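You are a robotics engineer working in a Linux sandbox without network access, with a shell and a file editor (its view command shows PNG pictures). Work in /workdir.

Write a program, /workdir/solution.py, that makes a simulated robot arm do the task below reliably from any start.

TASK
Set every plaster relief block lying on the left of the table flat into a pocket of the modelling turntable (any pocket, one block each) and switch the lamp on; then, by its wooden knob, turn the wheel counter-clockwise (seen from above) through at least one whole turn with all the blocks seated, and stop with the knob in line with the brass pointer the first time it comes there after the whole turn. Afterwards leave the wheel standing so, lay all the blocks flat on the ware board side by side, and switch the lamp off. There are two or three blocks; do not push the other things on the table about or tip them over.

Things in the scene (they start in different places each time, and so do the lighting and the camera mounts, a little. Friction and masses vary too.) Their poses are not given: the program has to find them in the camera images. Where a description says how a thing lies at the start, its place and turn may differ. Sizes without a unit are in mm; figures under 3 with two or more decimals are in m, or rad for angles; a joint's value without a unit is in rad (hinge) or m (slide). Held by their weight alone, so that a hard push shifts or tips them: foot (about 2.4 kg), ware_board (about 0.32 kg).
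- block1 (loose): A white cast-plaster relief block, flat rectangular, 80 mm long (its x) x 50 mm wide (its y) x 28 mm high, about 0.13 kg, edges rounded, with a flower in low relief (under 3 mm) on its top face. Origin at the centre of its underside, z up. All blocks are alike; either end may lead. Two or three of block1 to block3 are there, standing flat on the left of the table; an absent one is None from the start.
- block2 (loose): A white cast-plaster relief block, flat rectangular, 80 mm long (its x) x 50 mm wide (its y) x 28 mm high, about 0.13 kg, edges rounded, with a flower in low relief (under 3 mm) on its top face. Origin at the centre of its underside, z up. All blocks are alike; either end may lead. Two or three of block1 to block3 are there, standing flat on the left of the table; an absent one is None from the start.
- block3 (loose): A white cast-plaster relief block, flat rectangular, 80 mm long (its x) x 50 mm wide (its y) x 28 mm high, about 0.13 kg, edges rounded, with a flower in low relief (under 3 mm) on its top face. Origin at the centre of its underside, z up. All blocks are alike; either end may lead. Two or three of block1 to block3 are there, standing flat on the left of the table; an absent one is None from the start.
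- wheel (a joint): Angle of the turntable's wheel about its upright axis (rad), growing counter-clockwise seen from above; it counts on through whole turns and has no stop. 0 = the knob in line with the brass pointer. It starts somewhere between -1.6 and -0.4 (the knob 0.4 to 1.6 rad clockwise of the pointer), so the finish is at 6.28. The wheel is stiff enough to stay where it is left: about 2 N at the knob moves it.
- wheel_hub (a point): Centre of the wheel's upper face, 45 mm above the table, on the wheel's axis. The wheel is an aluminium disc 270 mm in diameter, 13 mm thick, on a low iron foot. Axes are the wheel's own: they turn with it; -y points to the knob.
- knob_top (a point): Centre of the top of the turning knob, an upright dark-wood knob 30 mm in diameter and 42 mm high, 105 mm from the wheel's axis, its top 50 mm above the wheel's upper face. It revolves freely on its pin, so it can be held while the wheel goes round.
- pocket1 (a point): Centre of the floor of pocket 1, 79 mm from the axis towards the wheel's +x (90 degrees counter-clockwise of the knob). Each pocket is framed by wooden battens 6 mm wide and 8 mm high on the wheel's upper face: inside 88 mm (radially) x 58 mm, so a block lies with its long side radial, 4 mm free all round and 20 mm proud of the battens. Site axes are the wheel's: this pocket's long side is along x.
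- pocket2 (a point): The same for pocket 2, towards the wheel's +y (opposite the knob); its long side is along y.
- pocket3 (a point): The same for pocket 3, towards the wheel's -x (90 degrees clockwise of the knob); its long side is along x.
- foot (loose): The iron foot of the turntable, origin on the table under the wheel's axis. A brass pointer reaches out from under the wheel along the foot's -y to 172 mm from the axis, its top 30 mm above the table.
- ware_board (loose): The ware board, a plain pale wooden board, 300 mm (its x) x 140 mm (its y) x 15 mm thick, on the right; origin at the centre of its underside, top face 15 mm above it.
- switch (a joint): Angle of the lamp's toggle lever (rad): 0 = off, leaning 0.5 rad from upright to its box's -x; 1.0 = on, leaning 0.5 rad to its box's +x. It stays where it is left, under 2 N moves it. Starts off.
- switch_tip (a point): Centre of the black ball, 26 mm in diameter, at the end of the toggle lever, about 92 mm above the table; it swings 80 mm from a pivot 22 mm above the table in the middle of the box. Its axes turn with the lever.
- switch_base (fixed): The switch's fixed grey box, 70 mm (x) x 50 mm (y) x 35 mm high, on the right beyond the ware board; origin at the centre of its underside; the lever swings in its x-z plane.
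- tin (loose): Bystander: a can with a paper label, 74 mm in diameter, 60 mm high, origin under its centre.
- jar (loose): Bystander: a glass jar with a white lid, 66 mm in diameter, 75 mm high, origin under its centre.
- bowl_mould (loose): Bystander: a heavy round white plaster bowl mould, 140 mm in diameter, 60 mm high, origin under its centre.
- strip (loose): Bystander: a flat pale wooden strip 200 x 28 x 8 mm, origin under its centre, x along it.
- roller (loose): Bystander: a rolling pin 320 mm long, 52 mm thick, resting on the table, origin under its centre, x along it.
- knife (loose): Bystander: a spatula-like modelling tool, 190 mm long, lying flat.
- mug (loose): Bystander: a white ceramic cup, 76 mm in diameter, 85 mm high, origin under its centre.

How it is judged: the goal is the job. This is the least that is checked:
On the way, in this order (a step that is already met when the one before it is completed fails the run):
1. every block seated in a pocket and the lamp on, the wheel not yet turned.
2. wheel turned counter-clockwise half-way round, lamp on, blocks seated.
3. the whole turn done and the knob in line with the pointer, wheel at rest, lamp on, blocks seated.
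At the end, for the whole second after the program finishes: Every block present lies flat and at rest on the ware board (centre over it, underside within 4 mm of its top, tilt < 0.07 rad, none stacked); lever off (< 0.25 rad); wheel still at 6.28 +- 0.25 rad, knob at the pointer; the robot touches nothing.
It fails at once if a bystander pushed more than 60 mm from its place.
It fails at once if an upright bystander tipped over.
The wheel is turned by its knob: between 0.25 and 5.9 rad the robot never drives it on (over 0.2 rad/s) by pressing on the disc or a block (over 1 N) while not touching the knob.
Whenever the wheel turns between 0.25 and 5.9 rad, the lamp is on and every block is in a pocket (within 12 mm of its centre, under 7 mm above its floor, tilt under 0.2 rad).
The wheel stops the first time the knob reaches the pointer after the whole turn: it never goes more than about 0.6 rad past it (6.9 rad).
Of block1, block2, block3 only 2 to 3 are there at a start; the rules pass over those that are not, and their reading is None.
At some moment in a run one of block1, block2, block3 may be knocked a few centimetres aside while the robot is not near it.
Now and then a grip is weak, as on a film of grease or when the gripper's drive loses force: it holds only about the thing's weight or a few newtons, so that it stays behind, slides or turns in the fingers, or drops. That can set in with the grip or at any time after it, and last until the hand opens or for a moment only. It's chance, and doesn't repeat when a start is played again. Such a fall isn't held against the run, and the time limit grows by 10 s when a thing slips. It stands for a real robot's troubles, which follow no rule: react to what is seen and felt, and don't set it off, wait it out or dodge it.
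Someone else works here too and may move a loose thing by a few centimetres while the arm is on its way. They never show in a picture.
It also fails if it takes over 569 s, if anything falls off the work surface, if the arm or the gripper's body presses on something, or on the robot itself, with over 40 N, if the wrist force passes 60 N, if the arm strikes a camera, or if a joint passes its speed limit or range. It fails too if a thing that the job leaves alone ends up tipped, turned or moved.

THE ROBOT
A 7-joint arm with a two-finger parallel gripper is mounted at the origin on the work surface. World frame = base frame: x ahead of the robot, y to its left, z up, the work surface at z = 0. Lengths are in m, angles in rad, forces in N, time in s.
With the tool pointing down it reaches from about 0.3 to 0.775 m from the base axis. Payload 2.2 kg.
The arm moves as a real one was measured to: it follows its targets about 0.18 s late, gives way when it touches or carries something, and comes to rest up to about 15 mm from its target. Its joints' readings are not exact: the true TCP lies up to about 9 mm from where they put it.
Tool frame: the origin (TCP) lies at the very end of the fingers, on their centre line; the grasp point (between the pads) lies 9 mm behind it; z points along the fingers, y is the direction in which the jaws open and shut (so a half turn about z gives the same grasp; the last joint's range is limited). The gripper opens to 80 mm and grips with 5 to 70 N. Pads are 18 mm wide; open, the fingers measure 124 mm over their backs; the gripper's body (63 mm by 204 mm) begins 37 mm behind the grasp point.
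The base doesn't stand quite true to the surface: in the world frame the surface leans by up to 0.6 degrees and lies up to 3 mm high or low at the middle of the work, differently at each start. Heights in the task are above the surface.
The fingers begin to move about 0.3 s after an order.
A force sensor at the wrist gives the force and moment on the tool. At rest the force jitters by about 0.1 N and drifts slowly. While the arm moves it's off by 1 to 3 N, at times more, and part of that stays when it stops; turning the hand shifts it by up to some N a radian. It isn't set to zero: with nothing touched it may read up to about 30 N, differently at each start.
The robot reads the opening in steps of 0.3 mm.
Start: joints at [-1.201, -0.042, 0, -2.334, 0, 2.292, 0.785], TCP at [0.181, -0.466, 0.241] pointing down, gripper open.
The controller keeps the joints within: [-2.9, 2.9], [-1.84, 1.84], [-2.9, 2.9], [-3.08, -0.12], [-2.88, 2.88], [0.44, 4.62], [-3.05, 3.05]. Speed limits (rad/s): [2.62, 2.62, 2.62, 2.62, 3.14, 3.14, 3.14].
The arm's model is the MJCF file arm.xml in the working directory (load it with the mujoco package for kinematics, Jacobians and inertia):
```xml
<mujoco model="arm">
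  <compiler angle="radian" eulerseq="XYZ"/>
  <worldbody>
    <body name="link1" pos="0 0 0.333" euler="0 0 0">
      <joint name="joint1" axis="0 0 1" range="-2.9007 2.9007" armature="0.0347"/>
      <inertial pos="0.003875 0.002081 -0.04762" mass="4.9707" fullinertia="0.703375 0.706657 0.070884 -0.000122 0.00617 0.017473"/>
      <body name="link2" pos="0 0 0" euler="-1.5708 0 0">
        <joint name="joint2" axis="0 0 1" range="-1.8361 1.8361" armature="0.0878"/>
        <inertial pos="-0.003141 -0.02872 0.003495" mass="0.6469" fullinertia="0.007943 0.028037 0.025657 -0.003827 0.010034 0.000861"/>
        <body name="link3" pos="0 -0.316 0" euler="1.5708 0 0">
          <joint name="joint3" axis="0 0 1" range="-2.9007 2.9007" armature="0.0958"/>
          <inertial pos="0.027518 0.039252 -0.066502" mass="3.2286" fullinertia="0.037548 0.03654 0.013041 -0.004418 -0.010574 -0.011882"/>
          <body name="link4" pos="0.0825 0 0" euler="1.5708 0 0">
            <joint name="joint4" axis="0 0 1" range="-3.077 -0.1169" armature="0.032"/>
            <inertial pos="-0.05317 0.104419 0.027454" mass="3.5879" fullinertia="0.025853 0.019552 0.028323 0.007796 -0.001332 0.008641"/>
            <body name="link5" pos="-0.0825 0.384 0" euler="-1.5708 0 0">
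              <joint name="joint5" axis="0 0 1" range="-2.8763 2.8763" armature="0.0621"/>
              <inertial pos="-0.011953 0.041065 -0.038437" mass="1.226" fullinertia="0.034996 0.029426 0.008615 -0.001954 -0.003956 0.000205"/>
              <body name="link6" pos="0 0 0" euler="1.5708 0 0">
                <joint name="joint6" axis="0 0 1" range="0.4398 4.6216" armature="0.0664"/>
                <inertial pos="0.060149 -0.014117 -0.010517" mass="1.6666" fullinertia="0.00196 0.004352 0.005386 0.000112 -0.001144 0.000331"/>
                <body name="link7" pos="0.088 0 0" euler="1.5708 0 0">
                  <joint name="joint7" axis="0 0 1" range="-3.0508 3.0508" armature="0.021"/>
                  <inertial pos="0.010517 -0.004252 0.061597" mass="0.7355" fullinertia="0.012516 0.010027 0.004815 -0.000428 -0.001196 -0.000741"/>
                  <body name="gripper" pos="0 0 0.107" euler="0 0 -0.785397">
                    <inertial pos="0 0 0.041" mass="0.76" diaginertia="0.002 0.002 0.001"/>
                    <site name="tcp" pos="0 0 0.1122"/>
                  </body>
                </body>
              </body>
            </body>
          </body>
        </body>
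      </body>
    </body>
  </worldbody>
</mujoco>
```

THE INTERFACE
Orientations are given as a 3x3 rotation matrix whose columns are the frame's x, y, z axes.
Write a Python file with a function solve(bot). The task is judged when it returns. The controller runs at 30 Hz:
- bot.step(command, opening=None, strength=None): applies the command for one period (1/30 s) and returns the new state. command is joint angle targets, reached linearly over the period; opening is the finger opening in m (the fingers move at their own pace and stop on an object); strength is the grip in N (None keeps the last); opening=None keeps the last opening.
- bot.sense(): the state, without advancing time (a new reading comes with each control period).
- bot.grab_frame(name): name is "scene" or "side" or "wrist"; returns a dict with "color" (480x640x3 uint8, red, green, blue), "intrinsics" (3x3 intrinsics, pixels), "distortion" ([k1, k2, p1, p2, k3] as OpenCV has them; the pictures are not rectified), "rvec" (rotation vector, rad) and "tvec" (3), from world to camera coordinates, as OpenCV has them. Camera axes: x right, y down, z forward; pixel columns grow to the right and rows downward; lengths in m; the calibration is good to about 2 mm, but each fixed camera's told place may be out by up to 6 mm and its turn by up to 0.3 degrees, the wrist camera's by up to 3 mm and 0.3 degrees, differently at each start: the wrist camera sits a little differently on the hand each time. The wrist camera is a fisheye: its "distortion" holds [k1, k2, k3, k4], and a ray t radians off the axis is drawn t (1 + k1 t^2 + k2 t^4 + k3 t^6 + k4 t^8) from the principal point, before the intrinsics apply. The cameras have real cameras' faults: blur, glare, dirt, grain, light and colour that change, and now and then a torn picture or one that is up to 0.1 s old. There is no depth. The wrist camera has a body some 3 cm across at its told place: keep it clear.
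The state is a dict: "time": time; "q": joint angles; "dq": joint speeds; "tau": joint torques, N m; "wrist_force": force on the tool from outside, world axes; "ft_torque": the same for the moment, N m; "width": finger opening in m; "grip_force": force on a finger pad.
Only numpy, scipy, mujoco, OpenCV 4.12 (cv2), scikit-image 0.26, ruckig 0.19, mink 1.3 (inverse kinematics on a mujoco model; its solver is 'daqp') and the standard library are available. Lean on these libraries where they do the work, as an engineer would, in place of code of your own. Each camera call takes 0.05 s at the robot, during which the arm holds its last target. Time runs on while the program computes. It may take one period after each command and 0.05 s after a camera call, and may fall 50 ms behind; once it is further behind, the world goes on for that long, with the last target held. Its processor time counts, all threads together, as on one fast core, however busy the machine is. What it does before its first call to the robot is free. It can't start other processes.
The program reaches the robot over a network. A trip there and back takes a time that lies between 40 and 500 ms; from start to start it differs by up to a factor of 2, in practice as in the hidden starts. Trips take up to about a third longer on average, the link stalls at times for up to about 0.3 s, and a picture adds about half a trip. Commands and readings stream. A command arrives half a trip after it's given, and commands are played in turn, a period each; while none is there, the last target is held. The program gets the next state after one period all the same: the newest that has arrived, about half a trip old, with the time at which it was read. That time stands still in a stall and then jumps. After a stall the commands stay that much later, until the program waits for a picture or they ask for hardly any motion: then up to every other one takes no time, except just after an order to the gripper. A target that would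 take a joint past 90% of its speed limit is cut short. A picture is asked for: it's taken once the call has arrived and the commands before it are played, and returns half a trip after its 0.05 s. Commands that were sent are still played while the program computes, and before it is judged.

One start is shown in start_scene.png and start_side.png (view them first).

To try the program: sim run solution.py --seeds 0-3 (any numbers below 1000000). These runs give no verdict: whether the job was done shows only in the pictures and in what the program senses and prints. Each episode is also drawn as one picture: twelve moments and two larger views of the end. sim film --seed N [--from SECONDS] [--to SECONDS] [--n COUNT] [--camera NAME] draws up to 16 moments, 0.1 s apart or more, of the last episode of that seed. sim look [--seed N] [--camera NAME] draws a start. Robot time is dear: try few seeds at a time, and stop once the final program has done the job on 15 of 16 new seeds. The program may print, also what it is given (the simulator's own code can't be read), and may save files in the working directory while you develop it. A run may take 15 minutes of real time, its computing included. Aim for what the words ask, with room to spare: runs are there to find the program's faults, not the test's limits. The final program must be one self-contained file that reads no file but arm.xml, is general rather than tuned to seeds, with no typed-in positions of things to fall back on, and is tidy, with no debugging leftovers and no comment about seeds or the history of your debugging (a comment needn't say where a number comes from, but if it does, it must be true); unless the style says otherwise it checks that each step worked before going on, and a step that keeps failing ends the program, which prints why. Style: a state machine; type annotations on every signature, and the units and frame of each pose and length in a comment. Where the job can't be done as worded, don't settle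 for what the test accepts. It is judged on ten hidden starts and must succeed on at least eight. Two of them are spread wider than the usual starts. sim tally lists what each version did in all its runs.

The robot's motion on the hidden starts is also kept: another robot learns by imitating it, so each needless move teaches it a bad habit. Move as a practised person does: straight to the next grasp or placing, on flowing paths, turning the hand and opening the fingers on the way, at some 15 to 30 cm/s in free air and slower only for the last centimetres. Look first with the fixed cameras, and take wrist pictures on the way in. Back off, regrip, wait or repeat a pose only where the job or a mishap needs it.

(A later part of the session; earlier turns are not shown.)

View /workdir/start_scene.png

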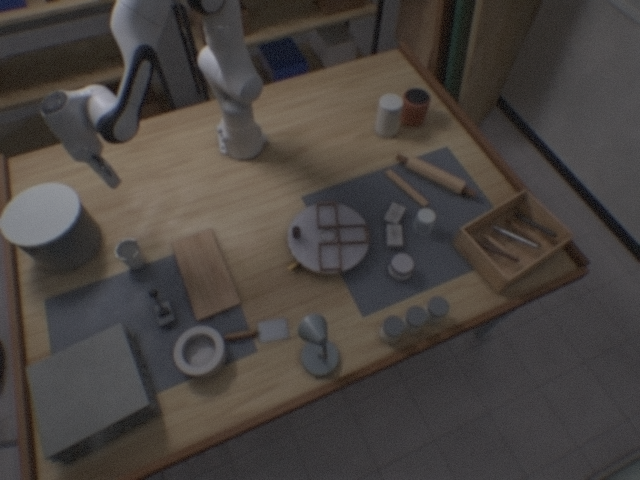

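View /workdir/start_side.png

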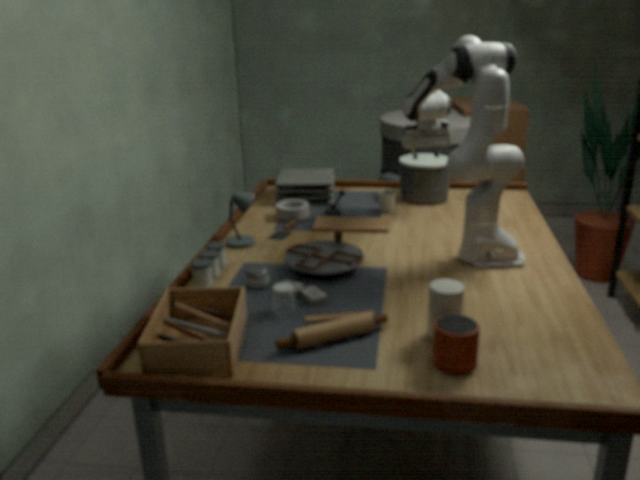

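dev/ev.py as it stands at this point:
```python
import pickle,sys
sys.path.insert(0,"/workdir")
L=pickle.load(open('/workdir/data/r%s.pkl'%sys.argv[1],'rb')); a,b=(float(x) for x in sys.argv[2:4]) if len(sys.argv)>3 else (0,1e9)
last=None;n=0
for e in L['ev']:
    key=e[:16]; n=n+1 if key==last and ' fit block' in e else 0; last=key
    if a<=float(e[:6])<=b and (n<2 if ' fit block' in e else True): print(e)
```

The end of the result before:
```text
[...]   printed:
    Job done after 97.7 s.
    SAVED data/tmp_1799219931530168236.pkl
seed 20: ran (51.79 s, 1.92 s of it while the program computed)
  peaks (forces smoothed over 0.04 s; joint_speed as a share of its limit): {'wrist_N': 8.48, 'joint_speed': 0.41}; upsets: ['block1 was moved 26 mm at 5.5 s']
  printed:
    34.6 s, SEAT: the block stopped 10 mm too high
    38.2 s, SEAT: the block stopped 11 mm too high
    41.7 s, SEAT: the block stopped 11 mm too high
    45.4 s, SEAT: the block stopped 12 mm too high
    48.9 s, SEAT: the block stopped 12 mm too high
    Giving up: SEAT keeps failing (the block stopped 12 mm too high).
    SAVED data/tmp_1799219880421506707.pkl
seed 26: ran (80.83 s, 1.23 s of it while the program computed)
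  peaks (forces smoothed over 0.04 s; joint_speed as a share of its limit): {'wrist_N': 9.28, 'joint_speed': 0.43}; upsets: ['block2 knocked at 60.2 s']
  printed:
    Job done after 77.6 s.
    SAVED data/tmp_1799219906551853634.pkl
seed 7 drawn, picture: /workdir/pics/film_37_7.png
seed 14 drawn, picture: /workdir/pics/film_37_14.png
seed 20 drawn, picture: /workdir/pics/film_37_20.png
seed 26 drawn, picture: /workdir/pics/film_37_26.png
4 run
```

```bash
cd /workdir/dev; python ev.py 7 30 40;  python ev.py 20 24 39; python show.py 7 8 9 10 -q; cp ../pics/a.png ../pics/c.png; python show.py 20 7 8 9 -q; python -c "
import cv2,numpy as np; cv2.imwrite('../pics/a.png',np.vstack([cv2.imread('../pics/c.png'),cv2.imread('../pics/a.png')]))"
```

View /workdir/pics/a.png

View /workdir/pics/film_37_14.png

```text
  34.3 k 746 f 8     see_lever 0.49753340856273504
  34.3 k 746 f 8 TURN
  37.7 k 823 f 9     fit batten sup 0.49 vis 0.73 [0.6275 0.0637 0.0271] yaw -1.326 tilt 0.001
  37.7 k 823 f 9     fit batten sup 0.55 vis 0.79 [0.6198 0.0631 0.0523] yaw -1.323 tilt 0.001
  37.7 k 823 f 9     fit batten sup 0.46 vis 0.73 [0.6244 0.0585 0.0414] yaw -1.324 tilt 0.000
  37.7 k 823 f 9     fit batten sup 0.49 vis 0.73 [0.6275 0.0637 0.0271] yaw -1.326 tilt 0.001
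  37.7 k 823 f 9     fit batten sup 0.55 vis 0.79 [0.6198 0.0631 0.0523] yaw -1.323 tilt 0.001
  37.7 k 823 f 9     fit batten sup 0.46 vis 0.73 [0.6244 0.0585 0.0414] yaw -1.324 tilt 0.000
  37.7 k 823 f 9 !! 37.7 s, TURN: the wheel was not seen
  37.7 k 823 f 9 TURN
  39.1 k 828 f10     fit batten sup 0.48 vis 0.73 [0.6275 0.0637 0.0269] yaw -1.326 tilt 0.001
  39.1 k 828 f10     fit batten sup 0.54 vis 0.79 [0.6199 0.0631 0.0522] yaw -1.324 tilt 0.001
  39.1 k 828 f10     fit batten sup 0.48 vis 0.73 [0.6246 0.0587 0.0408] yaw -1.324 tilt 0.000
  39.1 k 828 f10     fit batten sup 0.48 vis 0.73 [0.6275 0.0637 0.0269] yaw -1.326 tilt 0.001
  39.1 k 828 f10     fit batten sup 0.54 vis 0.79 [0.6199 0.0631 0.0522] yaw -1.324 tilt 0.001
  39.1 k 828 f10     fit batten sup 0.48 vis 0.73 [0.6246 0.0587 0.0408] yaw -1.324 tilt 0.000
  39.1 k 828 f10 !! 39.1 s, TURN: the wheel was not seen
  39.1 k 828 f10 TURN
  24.2 k 547 f 6   rest err [ 0.9 -0.2  1.4]
  24.2 k 547 f 6 PICK
  27.1 k 616 f 7     fit block_ sup 0.97 vis 1.00 [0.4562 0.177  0.0043] yaw 0.818 tilt 0.005 tr 0.64
  27.1 k 616 f 7     fit block_ sup 0.52 vis 1.00 [0.4821 0.2062 0.0061] yaw 0.852 tilt 0.010
  27.1 k 616 f 7     fit batten sup 0.98 vis 0.16 [0.5593 0.0175 0.059 ] yaw -1.113 tilt 0.000
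  27.1 k 616 f 7     fit batten sup 0.61 vis 0.27 [0.5486 0.0414 0.056 ] yaw -1.100 tilt 0.000
  27.1 k 616 f 7     fit batten sup 0.52 vis 0.26 [0.6079 0.0665 0.0599] yaw -1.094 tilt 0.000
  27.1 k 616 f 7   descend [ 0.4488  0.1838  0.0223  0.8178 -0.2   ]
  29.8 k 688 f 7   grip True w 0.0502 f 34.5 err [ 2.8  0.6 -0.1]
  29.8 k 688 f 7 SEAT
  32.8 k 755 f 8     fit block_ sup 0.81 vis 0.73 [0.6314 0.0517 0.102 ] yaw 0.474 tilt 0.034 tr 0.14 tr 0.68
  32.8 k 755 f 8     fit block_ sup 0.74 vis 0.60 [0.6181 0.0488 0.1064] yaw 0.467 tilt 0.079 tr 0.18 tr 0.53
  32.8 k 755 f 8     fit batten sup 0.73 vis 0.25 [0.5666 0.009  0.0533] yaw -1.110 tilt 0.001
  32.8 k 755 f 8     fit batten sup 0.70 vis 0.26 [0.5661 0.0106 0.0521] yaw -1.126 tilt 0.001
  32.8 k 755 f 8     fit batten sup 0.36 vis 0.35 [0.5748 0.0181 0.0618] yaw -1.157 tilt 0.000
  32.8 k 755 f 8   set_down inhand [-0.0137 -0.004   0.017 ] tilt 0.184
  32.8 k 755 f 8   descend [ 0.6501  0.0493  0.0694  0.4473 -0.1842]
  34.6 k 806 f 8 !! 34.6 s, SEAT: the block stopped 10 mm too high
  34.6 k 806 f 8 SEAT
  36.2 k 833 f 9     fit block_ sup 0.91 vis 0.64 [0.6379 0.0432 0.1029] yaw 0.487 tilt 0.182 tr 0.47 tr 0.70
  36.2 k 833 f 9     fit batten sup 0.80 vis 0.24 [0.5669 0.0076 0.0513] yaw -1.100 tilt 0.001
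  36.2 k 833 f 9     fit batten sup 0.57 vis 0.36 [0.5764 0.0121 0.0514] yaw -1.096 tilt 0.001
  36.2 k 833 f 9     fit batten sup 0.80 vis 0.24 [0.5672 0.0074 0.0518] yaw -1.097 tilt 0.000
  36.2 k 833 f 9   set_down inhand [-0.0138 -0.0041  0.0168] tilt 0.182
  36.2 k 833 f 9   descend [ 0.6501  0.0486  0.0674  0.4496 -0.1816]
  38.2 k 888 f 9 !! 38.2 s, SEAT: the block stopped 11 mm too high
  38.2 k 888 f 9 SEAT
```

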